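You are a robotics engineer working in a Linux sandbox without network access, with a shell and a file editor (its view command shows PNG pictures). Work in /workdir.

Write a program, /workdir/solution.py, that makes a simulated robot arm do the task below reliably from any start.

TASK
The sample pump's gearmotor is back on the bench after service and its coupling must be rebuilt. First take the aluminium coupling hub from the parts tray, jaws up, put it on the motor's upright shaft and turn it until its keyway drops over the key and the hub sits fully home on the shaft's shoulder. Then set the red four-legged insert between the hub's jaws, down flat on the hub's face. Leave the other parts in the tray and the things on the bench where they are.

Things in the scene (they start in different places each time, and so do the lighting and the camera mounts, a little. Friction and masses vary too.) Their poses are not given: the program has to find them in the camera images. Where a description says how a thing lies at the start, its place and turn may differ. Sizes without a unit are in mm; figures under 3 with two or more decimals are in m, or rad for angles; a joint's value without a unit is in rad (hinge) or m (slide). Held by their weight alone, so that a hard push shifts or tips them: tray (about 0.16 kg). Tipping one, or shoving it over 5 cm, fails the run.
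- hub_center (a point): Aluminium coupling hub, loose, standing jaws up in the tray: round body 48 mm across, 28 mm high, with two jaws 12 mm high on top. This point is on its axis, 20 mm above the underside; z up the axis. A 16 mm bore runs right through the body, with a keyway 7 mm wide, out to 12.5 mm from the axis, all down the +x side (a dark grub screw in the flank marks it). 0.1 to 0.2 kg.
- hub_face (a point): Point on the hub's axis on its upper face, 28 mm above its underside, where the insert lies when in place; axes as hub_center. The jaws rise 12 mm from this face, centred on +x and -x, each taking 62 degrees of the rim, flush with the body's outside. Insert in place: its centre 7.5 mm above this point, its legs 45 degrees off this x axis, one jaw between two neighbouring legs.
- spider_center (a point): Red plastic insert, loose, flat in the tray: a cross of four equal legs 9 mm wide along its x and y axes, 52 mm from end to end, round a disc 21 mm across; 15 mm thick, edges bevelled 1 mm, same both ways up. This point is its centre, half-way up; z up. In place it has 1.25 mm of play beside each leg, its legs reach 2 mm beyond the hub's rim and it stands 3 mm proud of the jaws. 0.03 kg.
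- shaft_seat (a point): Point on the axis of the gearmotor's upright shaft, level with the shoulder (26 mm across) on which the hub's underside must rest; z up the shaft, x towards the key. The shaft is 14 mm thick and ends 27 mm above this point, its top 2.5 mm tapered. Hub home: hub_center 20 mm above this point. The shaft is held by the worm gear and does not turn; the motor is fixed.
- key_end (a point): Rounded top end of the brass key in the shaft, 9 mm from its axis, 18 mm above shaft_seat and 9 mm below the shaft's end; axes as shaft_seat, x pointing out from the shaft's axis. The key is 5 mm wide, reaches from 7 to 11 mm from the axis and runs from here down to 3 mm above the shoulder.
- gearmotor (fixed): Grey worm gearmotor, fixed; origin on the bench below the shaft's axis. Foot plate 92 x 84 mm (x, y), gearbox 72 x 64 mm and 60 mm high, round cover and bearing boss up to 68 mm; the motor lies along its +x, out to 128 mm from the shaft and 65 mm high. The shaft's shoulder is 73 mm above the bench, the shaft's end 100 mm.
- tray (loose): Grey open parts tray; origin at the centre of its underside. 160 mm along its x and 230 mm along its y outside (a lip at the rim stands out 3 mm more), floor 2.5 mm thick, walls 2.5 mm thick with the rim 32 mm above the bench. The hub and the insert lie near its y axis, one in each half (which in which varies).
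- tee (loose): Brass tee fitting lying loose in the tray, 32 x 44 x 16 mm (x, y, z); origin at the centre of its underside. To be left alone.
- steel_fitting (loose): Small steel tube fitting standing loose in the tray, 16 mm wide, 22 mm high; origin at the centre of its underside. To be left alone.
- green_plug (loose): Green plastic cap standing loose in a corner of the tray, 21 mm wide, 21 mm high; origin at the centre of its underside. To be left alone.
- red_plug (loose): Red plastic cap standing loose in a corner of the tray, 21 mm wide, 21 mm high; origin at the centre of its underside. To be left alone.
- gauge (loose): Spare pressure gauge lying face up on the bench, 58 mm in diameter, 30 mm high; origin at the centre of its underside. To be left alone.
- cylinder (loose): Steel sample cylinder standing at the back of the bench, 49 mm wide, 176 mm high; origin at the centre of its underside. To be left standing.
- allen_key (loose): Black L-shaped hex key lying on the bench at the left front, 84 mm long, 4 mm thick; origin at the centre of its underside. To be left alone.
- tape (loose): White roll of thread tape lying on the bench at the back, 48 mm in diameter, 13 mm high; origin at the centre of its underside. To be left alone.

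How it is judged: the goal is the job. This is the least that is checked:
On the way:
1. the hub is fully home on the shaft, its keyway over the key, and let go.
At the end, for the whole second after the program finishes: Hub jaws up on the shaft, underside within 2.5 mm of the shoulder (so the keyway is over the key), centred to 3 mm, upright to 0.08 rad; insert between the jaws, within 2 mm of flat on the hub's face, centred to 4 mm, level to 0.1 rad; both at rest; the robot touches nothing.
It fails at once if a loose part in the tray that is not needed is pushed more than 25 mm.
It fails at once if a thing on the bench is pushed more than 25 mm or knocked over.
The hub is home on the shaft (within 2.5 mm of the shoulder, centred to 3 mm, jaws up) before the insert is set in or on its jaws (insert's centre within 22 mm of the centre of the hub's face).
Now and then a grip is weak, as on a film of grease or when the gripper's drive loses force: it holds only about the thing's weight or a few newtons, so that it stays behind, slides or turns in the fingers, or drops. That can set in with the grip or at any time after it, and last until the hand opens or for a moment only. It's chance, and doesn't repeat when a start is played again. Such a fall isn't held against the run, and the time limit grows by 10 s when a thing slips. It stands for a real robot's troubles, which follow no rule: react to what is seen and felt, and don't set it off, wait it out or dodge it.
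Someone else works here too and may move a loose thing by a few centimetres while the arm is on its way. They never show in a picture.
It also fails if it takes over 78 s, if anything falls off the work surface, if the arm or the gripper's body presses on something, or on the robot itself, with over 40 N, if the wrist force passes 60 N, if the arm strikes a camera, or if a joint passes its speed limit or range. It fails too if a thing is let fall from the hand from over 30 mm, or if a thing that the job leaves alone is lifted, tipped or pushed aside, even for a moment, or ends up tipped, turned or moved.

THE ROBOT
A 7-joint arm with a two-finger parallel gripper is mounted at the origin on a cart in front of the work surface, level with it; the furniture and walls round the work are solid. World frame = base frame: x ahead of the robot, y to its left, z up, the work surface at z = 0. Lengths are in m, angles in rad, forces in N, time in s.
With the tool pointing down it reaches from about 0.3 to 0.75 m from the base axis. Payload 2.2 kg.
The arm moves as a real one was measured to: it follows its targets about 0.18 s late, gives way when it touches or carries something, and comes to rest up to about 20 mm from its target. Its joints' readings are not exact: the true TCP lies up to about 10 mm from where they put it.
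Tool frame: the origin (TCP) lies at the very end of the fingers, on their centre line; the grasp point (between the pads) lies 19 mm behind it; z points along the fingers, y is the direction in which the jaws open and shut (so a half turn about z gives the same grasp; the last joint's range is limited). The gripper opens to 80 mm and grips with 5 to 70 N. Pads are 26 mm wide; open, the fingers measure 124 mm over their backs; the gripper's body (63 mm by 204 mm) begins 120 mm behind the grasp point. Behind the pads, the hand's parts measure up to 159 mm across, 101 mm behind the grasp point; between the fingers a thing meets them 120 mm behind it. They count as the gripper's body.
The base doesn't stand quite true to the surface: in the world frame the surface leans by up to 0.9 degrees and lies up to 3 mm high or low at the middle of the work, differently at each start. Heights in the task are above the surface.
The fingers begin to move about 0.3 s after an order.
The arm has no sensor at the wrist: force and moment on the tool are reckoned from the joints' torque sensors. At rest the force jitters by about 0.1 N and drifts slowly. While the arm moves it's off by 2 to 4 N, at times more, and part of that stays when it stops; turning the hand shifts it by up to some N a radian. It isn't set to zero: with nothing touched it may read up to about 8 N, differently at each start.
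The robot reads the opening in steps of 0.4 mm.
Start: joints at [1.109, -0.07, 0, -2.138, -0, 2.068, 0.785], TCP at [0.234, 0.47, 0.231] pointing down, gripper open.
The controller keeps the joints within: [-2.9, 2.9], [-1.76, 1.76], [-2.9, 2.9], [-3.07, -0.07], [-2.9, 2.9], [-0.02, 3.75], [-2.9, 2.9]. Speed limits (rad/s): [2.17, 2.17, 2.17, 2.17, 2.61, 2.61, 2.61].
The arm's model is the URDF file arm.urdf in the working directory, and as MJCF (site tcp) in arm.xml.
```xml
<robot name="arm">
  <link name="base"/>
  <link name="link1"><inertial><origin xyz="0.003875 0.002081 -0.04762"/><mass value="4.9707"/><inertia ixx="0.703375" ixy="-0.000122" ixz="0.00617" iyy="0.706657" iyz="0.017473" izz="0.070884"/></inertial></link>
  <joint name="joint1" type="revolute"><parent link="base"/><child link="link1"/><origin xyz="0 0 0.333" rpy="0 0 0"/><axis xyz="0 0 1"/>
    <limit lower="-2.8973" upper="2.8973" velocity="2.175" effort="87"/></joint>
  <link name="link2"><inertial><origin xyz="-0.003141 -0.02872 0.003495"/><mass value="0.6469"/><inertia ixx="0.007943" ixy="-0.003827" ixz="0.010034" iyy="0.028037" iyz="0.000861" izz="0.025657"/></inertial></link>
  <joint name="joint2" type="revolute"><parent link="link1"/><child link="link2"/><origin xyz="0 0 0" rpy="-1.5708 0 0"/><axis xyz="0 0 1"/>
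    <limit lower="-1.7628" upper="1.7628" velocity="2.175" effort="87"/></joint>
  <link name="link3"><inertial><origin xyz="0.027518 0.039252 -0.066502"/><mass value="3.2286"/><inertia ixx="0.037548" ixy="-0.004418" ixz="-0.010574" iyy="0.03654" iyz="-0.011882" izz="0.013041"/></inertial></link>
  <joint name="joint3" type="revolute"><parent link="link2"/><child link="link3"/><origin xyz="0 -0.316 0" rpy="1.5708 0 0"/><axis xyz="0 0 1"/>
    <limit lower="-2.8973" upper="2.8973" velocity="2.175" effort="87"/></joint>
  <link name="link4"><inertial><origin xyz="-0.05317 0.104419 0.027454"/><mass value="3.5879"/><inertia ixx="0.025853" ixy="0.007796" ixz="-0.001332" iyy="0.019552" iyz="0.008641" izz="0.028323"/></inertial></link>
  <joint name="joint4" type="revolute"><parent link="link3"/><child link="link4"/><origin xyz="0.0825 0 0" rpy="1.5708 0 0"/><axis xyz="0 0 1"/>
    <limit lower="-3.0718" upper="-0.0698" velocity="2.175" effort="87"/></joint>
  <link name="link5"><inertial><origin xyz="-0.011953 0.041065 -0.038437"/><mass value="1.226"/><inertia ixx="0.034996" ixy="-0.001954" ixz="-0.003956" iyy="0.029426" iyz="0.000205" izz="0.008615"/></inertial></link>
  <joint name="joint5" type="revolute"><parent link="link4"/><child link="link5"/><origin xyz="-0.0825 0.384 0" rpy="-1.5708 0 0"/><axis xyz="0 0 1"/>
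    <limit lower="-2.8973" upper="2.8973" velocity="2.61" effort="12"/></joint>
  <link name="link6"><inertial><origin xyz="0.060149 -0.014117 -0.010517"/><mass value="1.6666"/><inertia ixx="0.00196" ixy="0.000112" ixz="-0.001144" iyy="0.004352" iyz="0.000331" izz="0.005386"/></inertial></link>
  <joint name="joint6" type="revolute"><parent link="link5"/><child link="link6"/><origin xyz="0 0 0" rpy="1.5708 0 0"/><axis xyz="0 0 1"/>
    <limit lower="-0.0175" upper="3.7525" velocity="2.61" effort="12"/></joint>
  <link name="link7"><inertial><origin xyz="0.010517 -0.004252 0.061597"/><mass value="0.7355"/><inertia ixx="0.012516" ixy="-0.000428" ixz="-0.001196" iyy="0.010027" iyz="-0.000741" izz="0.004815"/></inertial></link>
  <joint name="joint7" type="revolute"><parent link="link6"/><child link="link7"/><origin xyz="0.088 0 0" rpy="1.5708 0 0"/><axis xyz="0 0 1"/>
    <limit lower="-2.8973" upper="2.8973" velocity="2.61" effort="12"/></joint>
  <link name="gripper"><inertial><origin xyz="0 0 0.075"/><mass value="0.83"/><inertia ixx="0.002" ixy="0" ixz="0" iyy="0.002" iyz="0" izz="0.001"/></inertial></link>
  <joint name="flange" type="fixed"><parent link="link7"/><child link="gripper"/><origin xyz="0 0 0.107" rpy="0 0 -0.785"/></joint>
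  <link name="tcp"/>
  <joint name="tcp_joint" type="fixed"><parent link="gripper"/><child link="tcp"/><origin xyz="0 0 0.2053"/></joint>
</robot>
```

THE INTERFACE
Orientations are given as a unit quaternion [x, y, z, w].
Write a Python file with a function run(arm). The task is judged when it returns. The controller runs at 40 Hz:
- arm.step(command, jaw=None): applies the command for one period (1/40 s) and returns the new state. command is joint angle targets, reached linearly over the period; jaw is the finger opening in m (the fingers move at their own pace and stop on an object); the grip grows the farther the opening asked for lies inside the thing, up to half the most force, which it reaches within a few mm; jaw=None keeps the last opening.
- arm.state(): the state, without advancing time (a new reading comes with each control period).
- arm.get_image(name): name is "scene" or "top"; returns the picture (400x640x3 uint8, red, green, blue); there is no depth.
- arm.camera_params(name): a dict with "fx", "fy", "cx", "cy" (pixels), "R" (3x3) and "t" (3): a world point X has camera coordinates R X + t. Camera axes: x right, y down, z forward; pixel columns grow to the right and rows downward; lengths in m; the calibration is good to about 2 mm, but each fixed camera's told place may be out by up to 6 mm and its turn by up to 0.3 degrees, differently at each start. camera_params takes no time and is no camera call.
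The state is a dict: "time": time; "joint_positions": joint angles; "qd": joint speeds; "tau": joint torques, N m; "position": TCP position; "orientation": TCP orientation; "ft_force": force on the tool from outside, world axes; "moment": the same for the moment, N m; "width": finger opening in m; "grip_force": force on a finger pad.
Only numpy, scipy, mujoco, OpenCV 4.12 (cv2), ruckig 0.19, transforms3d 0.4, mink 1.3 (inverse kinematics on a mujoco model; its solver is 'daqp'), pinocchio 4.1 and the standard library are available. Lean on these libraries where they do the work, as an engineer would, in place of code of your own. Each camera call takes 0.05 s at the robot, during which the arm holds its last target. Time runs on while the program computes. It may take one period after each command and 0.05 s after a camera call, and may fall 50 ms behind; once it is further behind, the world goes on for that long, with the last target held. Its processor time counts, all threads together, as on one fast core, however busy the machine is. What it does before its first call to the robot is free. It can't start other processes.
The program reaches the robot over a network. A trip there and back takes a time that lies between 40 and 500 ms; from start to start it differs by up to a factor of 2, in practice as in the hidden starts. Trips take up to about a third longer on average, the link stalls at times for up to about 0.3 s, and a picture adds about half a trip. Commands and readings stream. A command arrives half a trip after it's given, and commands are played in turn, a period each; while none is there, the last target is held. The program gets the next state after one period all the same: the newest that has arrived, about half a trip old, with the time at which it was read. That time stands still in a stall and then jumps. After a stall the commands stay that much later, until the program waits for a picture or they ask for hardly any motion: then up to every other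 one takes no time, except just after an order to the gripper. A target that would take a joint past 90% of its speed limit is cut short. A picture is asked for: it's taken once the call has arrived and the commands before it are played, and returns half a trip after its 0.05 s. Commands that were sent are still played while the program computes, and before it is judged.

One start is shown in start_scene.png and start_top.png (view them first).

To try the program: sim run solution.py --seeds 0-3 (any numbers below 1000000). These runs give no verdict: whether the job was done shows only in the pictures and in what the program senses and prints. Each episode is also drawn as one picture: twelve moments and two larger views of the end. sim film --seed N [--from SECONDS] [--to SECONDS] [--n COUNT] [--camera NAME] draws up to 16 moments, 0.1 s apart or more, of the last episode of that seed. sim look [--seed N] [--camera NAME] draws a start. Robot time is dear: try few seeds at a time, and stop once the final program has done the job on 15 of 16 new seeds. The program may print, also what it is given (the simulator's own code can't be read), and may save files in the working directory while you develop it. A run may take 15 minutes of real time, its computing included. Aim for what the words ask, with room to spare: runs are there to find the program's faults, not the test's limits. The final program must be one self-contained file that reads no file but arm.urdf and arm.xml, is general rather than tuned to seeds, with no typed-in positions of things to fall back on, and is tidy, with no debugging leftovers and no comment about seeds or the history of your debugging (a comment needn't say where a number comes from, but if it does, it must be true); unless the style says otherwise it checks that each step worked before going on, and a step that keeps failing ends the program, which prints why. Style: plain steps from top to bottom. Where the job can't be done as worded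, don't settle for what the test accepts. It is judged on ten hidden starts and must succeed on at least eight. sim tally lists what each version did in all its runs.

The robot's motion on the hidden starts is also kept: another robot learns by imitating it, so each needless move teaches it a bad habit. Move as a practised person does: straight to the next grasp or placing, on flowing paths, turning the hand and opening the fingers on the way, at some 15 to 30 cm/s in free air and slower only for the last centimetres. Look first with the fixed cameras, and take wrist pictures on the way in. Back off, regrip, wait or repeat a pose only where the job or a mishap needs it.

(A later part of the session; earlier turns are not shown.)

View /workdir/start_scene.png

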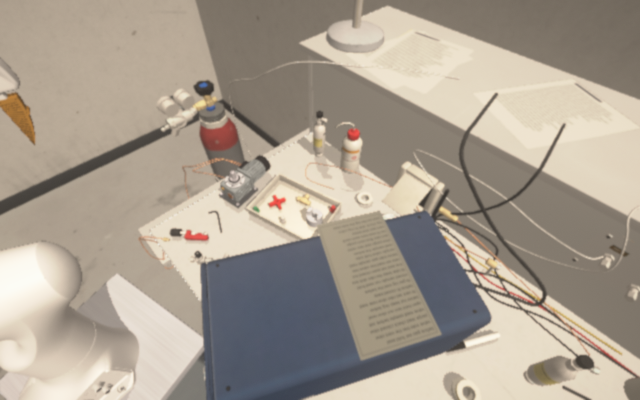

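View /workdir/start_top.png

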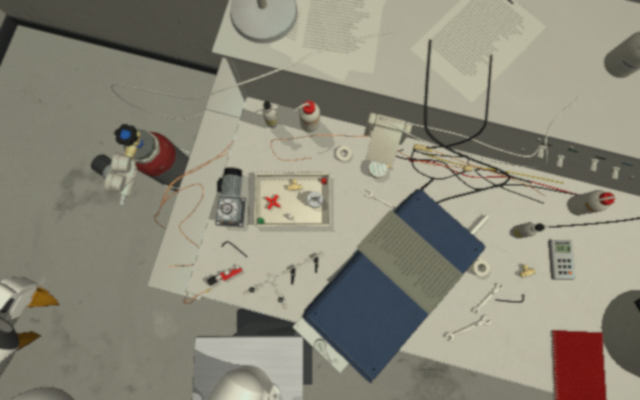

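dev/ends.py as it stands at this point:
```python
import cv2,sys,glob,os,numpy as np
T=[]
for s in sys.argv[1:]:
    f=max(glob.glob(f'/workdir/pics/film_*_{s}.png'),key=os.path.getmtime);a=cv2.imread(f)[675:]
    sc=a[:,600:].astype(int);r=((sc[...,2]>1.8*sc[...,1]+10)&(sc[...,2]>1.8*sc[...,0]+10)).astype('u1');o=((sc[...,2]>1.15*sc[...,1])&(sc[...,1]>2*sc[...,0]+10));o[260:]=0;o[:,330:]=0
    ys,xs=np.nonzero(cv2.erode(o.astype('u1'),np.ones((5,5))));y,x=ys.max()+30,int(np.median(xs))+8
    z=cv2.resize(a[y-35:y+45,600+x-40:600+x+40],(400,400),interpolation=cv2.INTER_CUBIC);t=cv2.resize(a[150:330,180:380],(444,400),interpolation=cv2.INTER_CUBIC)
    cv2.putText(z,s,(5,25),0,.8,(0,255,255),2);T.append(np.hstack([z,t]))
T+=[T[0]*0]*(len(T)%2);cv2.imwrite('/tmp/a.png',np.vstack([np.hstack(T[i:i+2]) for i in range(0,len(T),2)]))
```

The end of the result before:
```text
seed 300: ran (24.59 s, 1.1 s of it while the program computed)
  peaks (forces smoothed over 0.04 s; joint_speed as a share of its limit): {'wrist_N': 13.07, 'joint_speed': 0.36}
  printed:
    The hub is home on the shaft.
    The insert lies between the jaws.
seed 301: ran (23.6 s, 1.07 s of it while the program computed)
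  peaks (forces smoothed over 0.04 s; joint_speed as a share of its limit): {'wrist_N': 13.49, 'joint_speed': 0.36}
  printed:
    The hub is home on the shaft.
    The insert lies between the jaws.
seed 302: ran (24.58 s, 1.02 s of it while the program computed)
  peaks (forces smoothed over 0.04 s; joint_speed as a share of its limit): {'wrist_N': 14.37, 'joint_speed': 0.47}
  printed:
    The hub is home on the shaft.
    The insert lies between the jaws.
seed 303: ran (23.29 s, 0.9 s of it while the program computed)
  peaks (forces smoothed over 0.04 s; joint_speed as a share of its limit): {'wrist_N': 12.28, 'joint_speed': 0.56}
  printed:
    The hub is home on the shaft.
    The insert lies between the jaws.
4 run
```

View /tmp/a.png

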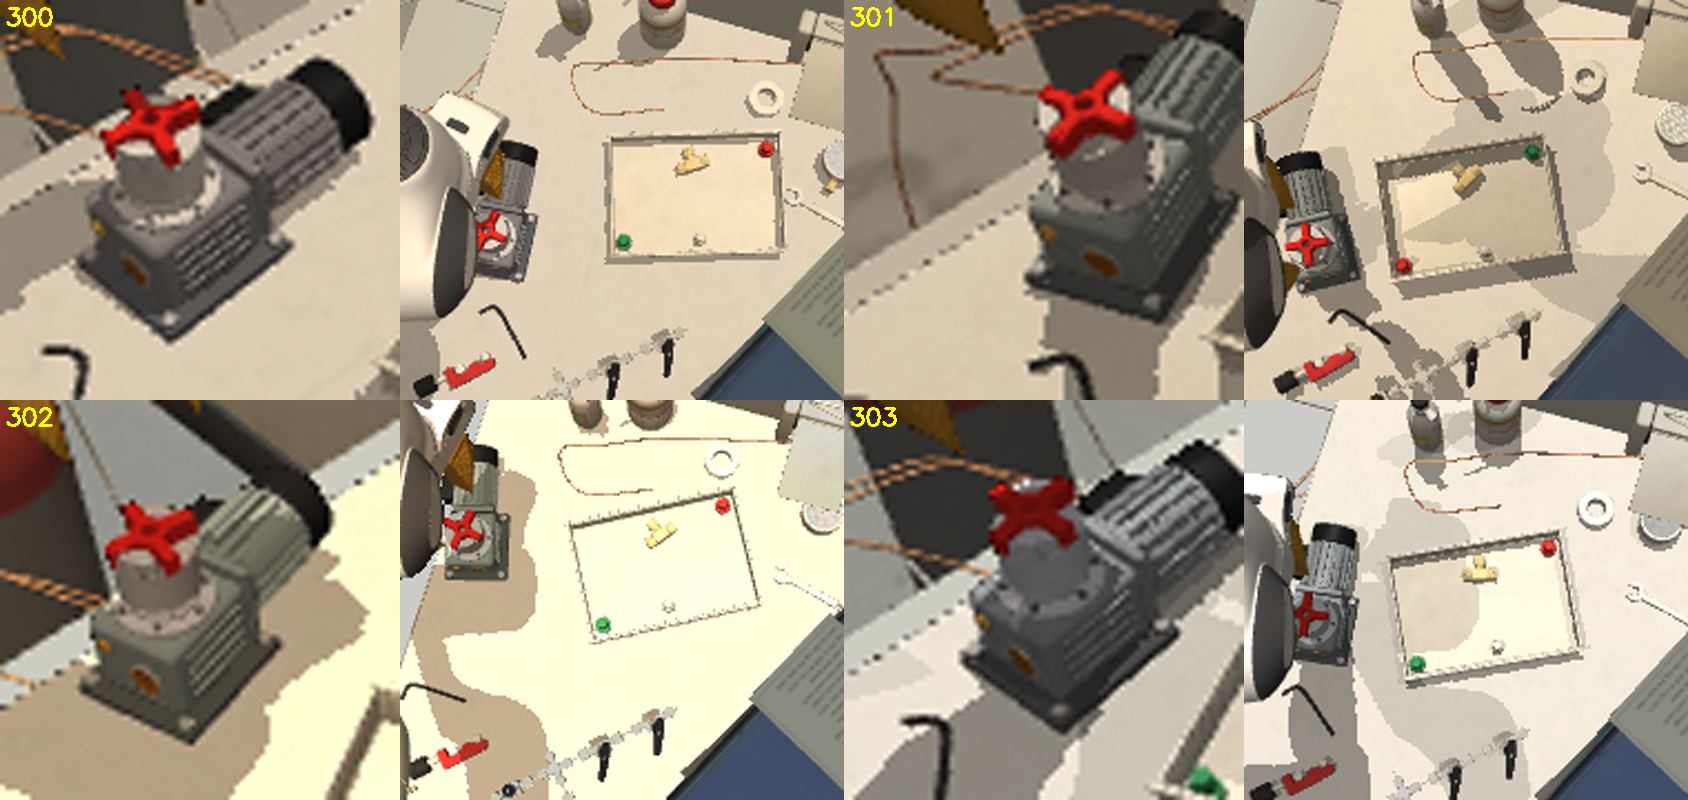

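```bash
cd /workdir && sim run solution.py --seeds 304-309 | grep -v drawn; python dev/ends.py 304 305 306 307 308 309; sim tally | tail -2
```

View /tmp/a.png

```text
seed 304: ran (23.77 s, 1.1 s of it while the program computed)
  peaks (forces smoothed over 0.04 s; joint_speed as a share of its limit): {'wrist_N': 11.93, 'joint_speed': 0.83}
  printed:
    The hub is home on the shaft.
    The insert lies between the jaws.
seed 305: ran (24.92 s, 1.11 s of it while the program computed)
  peaks (forces smoothed over 0.04 s; joint_speed as a share of its limit): {'wrist_N': 10.06, 'joint_speed': 0.79}
  printed:
    The hub is home on the shaft.
    The insert lies between the jaws.
seed 306: ran (24.27 s, 1.08 s of it while the program computed)
  peaks (forces smoothed over 0.04 s; joint_speed as a share of its limit): {'wrist_N': 10.32, 'joint_speed': 0.37}
  printed:
    The hub is home on the shaft.
    The insert lies between the jaws.
seed 307: ran (28.12 s, 1.12 s of it while the program computed)
  peaks (forces smoothed over 0.04 s; joint_speed as a share of its limit): {'wrist_N': 11.06, 'joint_speed': 0.85}
  printed:
    Trying again: the grip on the hub gave way.
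    The hub is home on the shaft.
    The insert lies between the jaws.
seed 308: ran (25.14 s, 1.05 s of it while the program computed)
  peaks (forces smoothed over 0.04 s; joint_speed as a share of its limit): {'wrist_N': 10.17, 'joint_speed': 0.84}
  printed:
    The hub is home on the shaft.
    The insert lies between the jaws.
seed 309: ran (24.91 s, 1.05 s of it while the program computed)
  peaks (forces smoothed over 0.04 s; joint_speed as a share of its limit): {'wrist_N': 11.76, 'joint_speed': 0.59}
  printed:
    The hub is home on the shaft.
    The insert lies between the jaws.
6 run
version 21, dev/rec.py: 1 runs, on seeds 203; peak wrist force 11 N, highest fall 0 mm, largest shift of a thing to be left alone 0 mm
version 22, solution.py as it stands: 10 runs, on seeds 300-309; peak wrist force 14 N, highest fall 0 mm, largest shift of a thing to be left alone 1 mm
```

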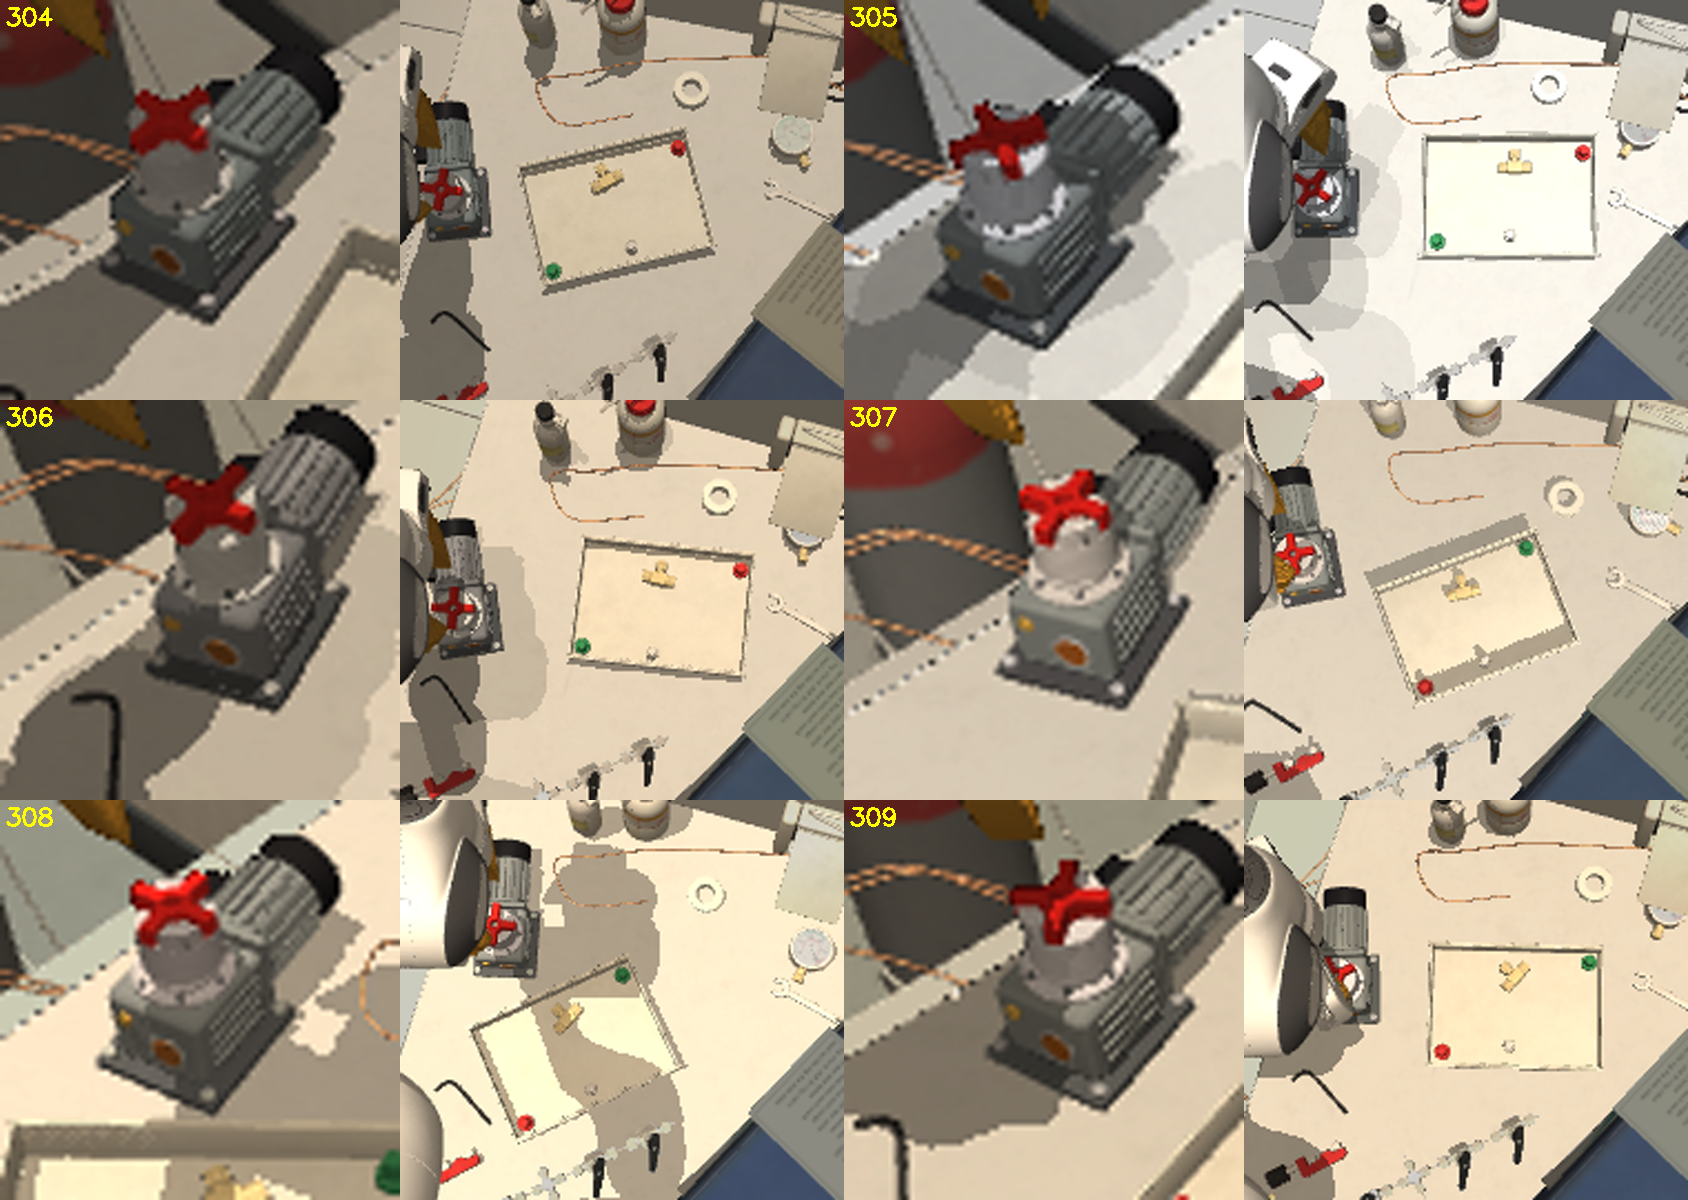

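```bash
cd /workdir && sim run solution.py --seeds 310-315 | grep -v drawn; python dev/ends.py 310 311 312 313 314 315; sim tally | tail -1
```

View /tmp/a.png

```text
seed 310: ran (35.78 s, 1.21 s of it while the program computed)
  peaks (forces smoothed over 0.04 s; joint_speed as a share of its limit): {'wrist_N': 10.67, 'joint_speed': 0.86}
  printed:
    Trying again: the hub is not down on the shoulder.
    Trying again: the hub is not down on the shoulder.
    The hub is home on the shaft.
    The insert lies between the jaws.
seed 311: ran (25.87 s, 1.03 s of it while the program computed)
  peaks (forces smoothed over 0.04 s; joint_speed as a share of its limit): {'wrist_N': 12.29, 'joint_speed': 0.85}
  printed:
    The hub is home on the shaft.
    The insert lies between the jaws.
seed 312: ran (23.42 s, 1.07 s of it while the program computed)
  peaks (forces smoothed over 0.04 s; joint_speed as a share of its limit): {'wrist_N': 8.66, 'joint_speed': 0.85}
  printed:
    The hub is home on the shaft.
    The insert lies between the jaws.
seed 313: ran (25.93 s, 1.07 s of it while the program computed)
  peaks (forces smoothed over 0.04 s; joint_speed as a share of its limit): {'wrist_N': 7.62, 'joint_speed': 0.7}
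  printed:
    The hub is home on the shaft.
    The insert lies between the jaws.
seed 314: ran (25.53 s, 0.96 s of it while the program computed)
  peaks (forces smoothed over 0.04 s; joint_speed as a share of its limit): {'wrist_N': 9.55, 'joint_speed': 0.86}
  printed:
    The hub is home on the shaft.
    The insert lies between the jaws.
seed 315: ran (25.05 s, 1.04 s of it while the program computed)
  peaks (forces smoothed over 0.04 s; joint_speed as a share of its limit): {'wrist_N': 10.43, 'joint_speed': 0.85}
  printed:
    The hub is home on the shaft.
    The insert lies between the jaws.
6 run
version 22, solution.py as it stands: 16 runs, on seeds 300-315; peak wrist force 14 N, highest fall 0 mm, largest shift of a thing to be left alone 1 mm
```

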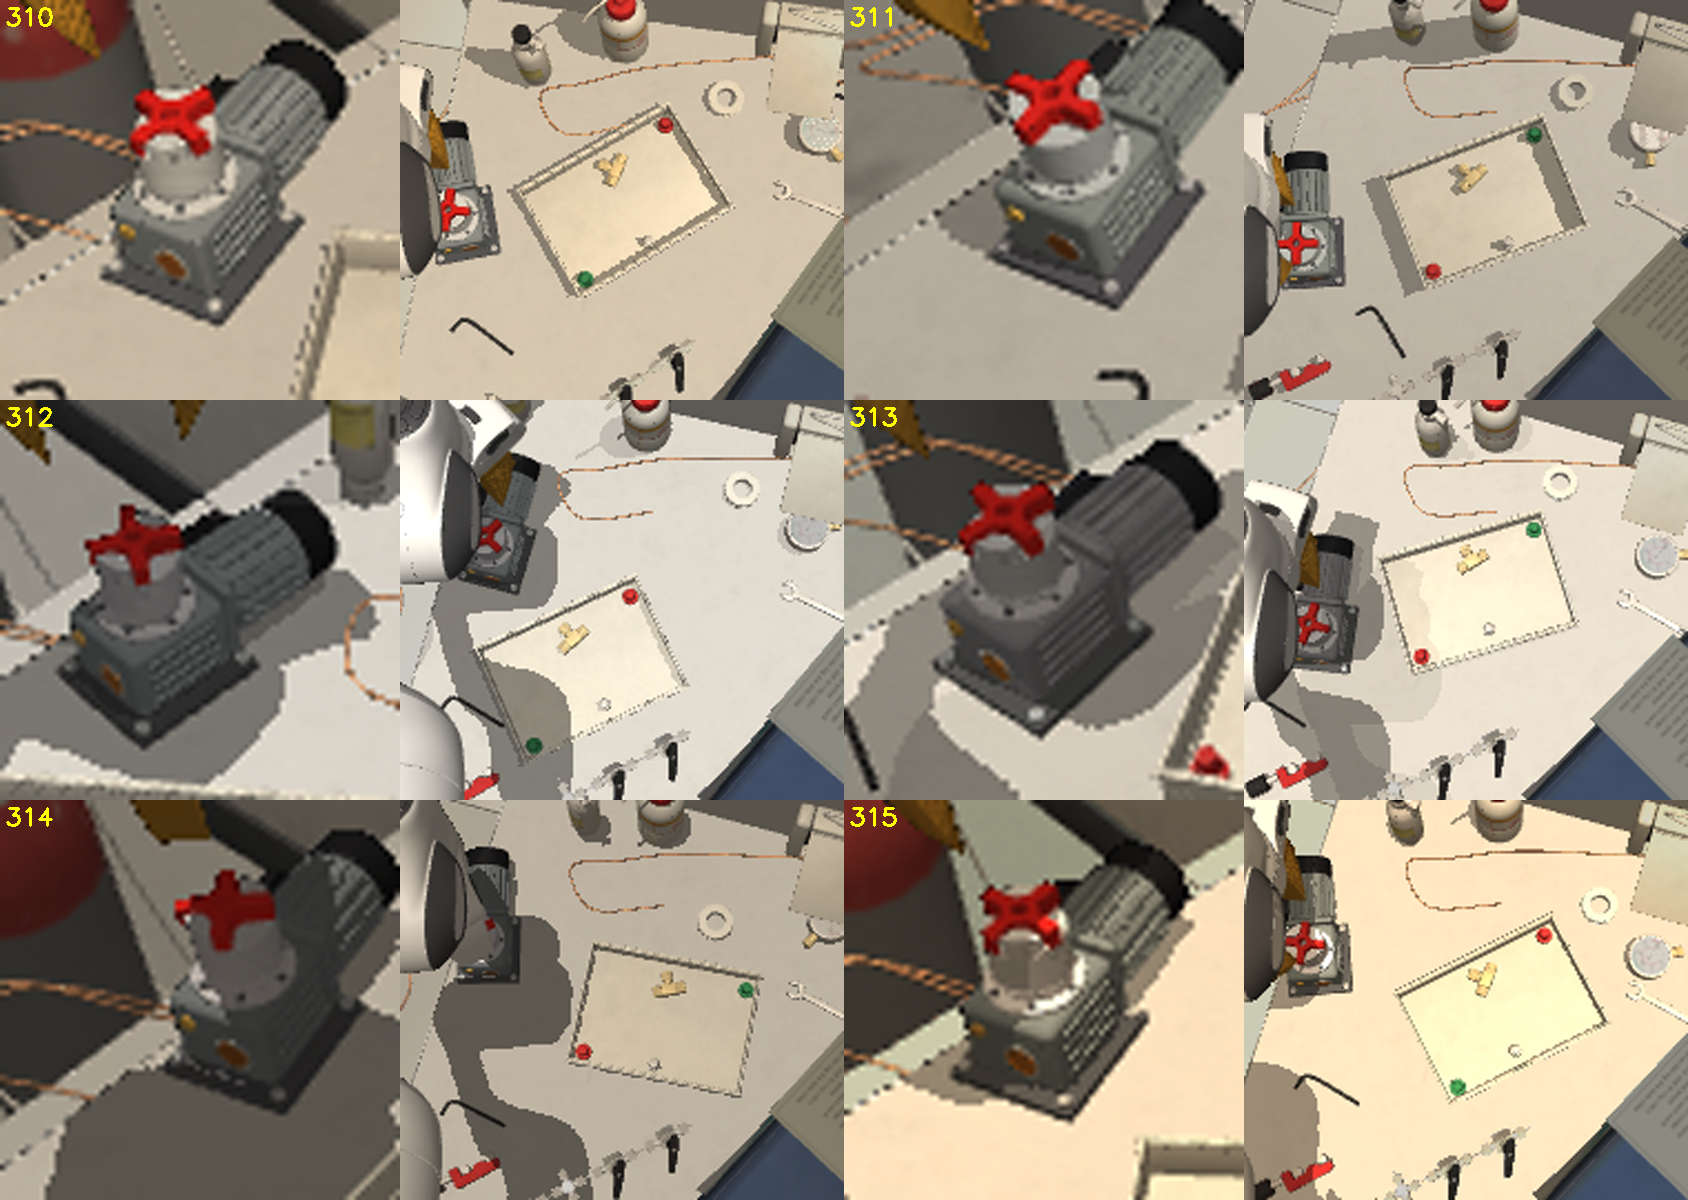

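```bash
cd /workdir && f=$(sim film --seed 310 --from 11 --to 24 --n 8 --camera scene | sed 's/picture: //'); python -c "
import cv2,numpy as np
a=cv2.imread('$f');print(a.shape);w=a.shape[1]//4;h=w*3//4
T=[cv2.resize(a[r*h+int(.30*h):r*h+int(.54*h),c*w+int(.30*w):c*w+int(.48*w)],(400,400),interpolation=cv2.INTER_CUBIC) for r in range(2) for c in range(4)]
cv2.imwrite('/tmp/a.png',np.vstack([np.hstack(T[i:i+4]) for i in range(0,8,4)]))"; grep -n -i "seed\|debug\|TODO\|pickle\|open(" solution.py; awk 'length>120' solution.py; sim tally | tail -1
```

View /tmp/a.png

```text
(900, 1200, 3)
version 22, solution.py as it stands: 16 runs, on seeds 300-315; peak wrist force 14 N, highest fall 0 mm, largest shift of a thing to be left alone 1 mm
```

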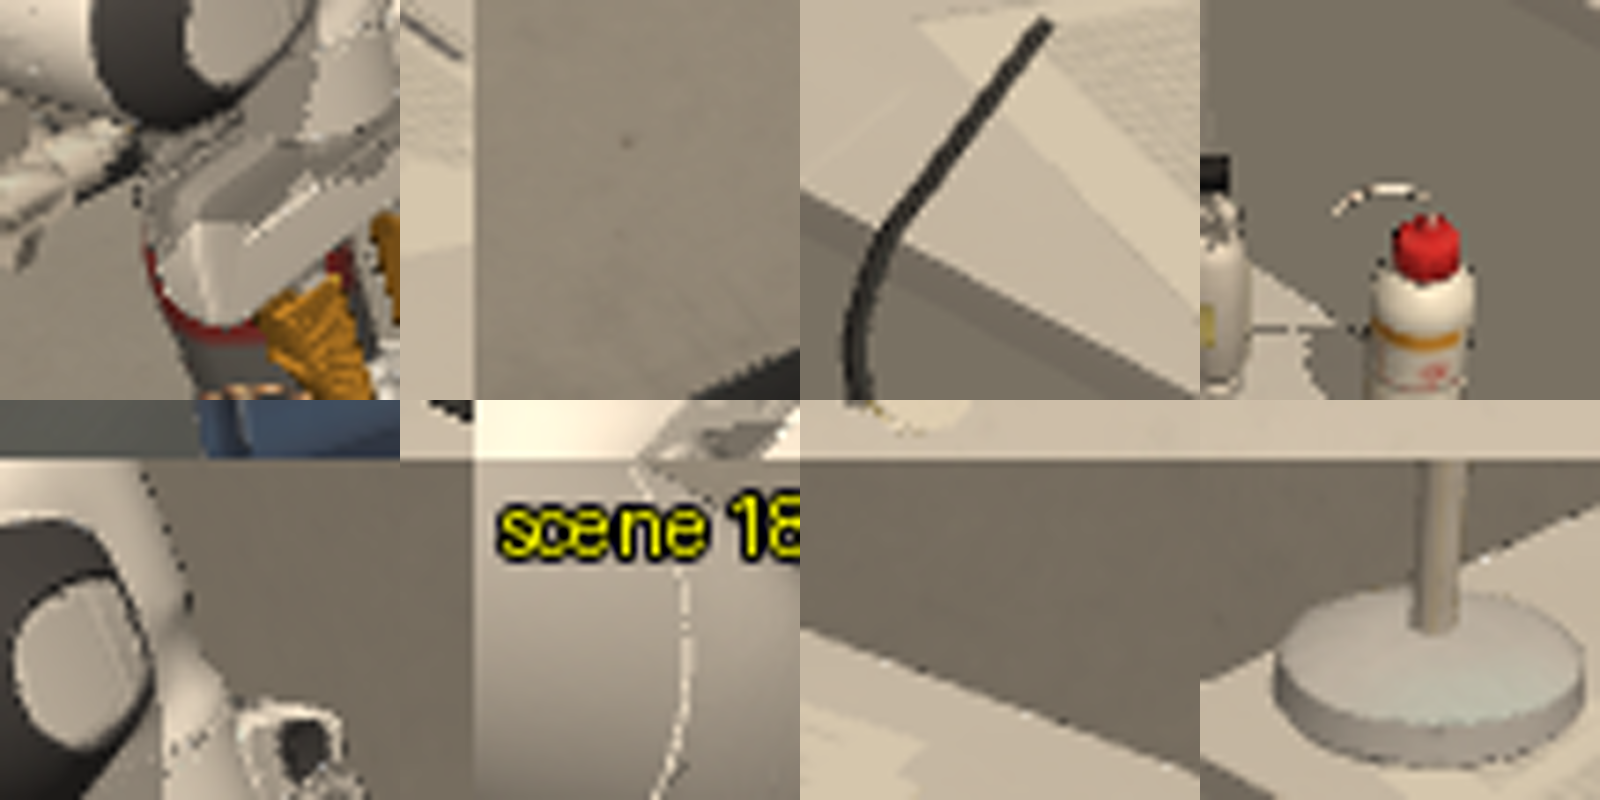

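```bash
cd /workdir && f=$(ls -t pics/part_*_310.png | head -1); python -c "
import cv2,numpy as np
a=cv2.imread('$f');w,h=400,300
T=[cv2.resize(a[r*h+100:r*h+160,c*w+135:c*w+195],(400,400),interpolation=cv2.INTER_CUBIC) for r in range(3) for c in range(3)][:8]
cv2.imwrite('/tmp/a.png',np.vstack([np.hstack(T[i:i+4]) for i in range(0,8,4)]))"
```

View /tmp/a.png

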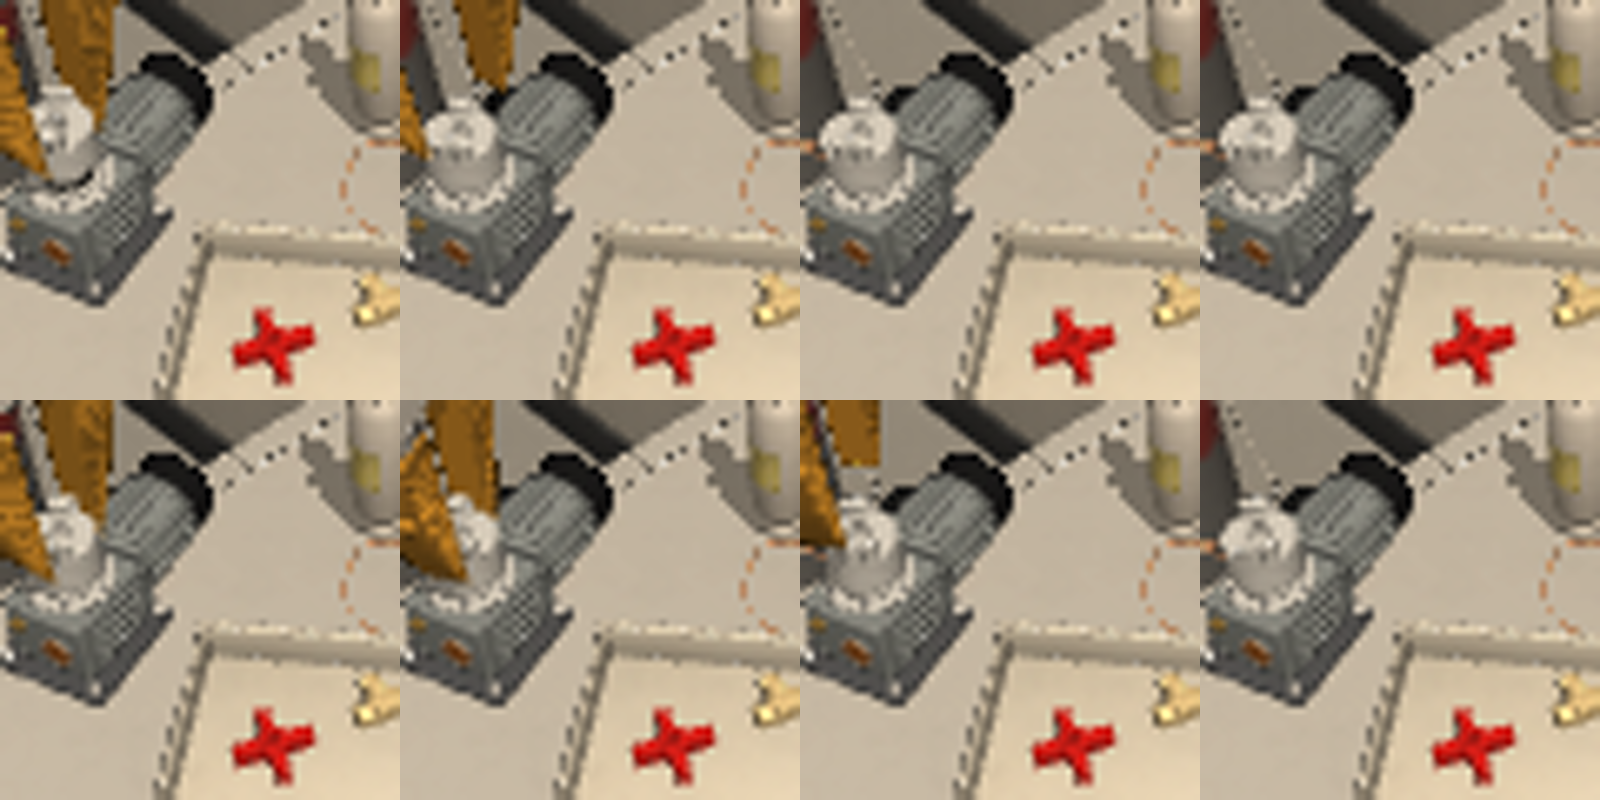

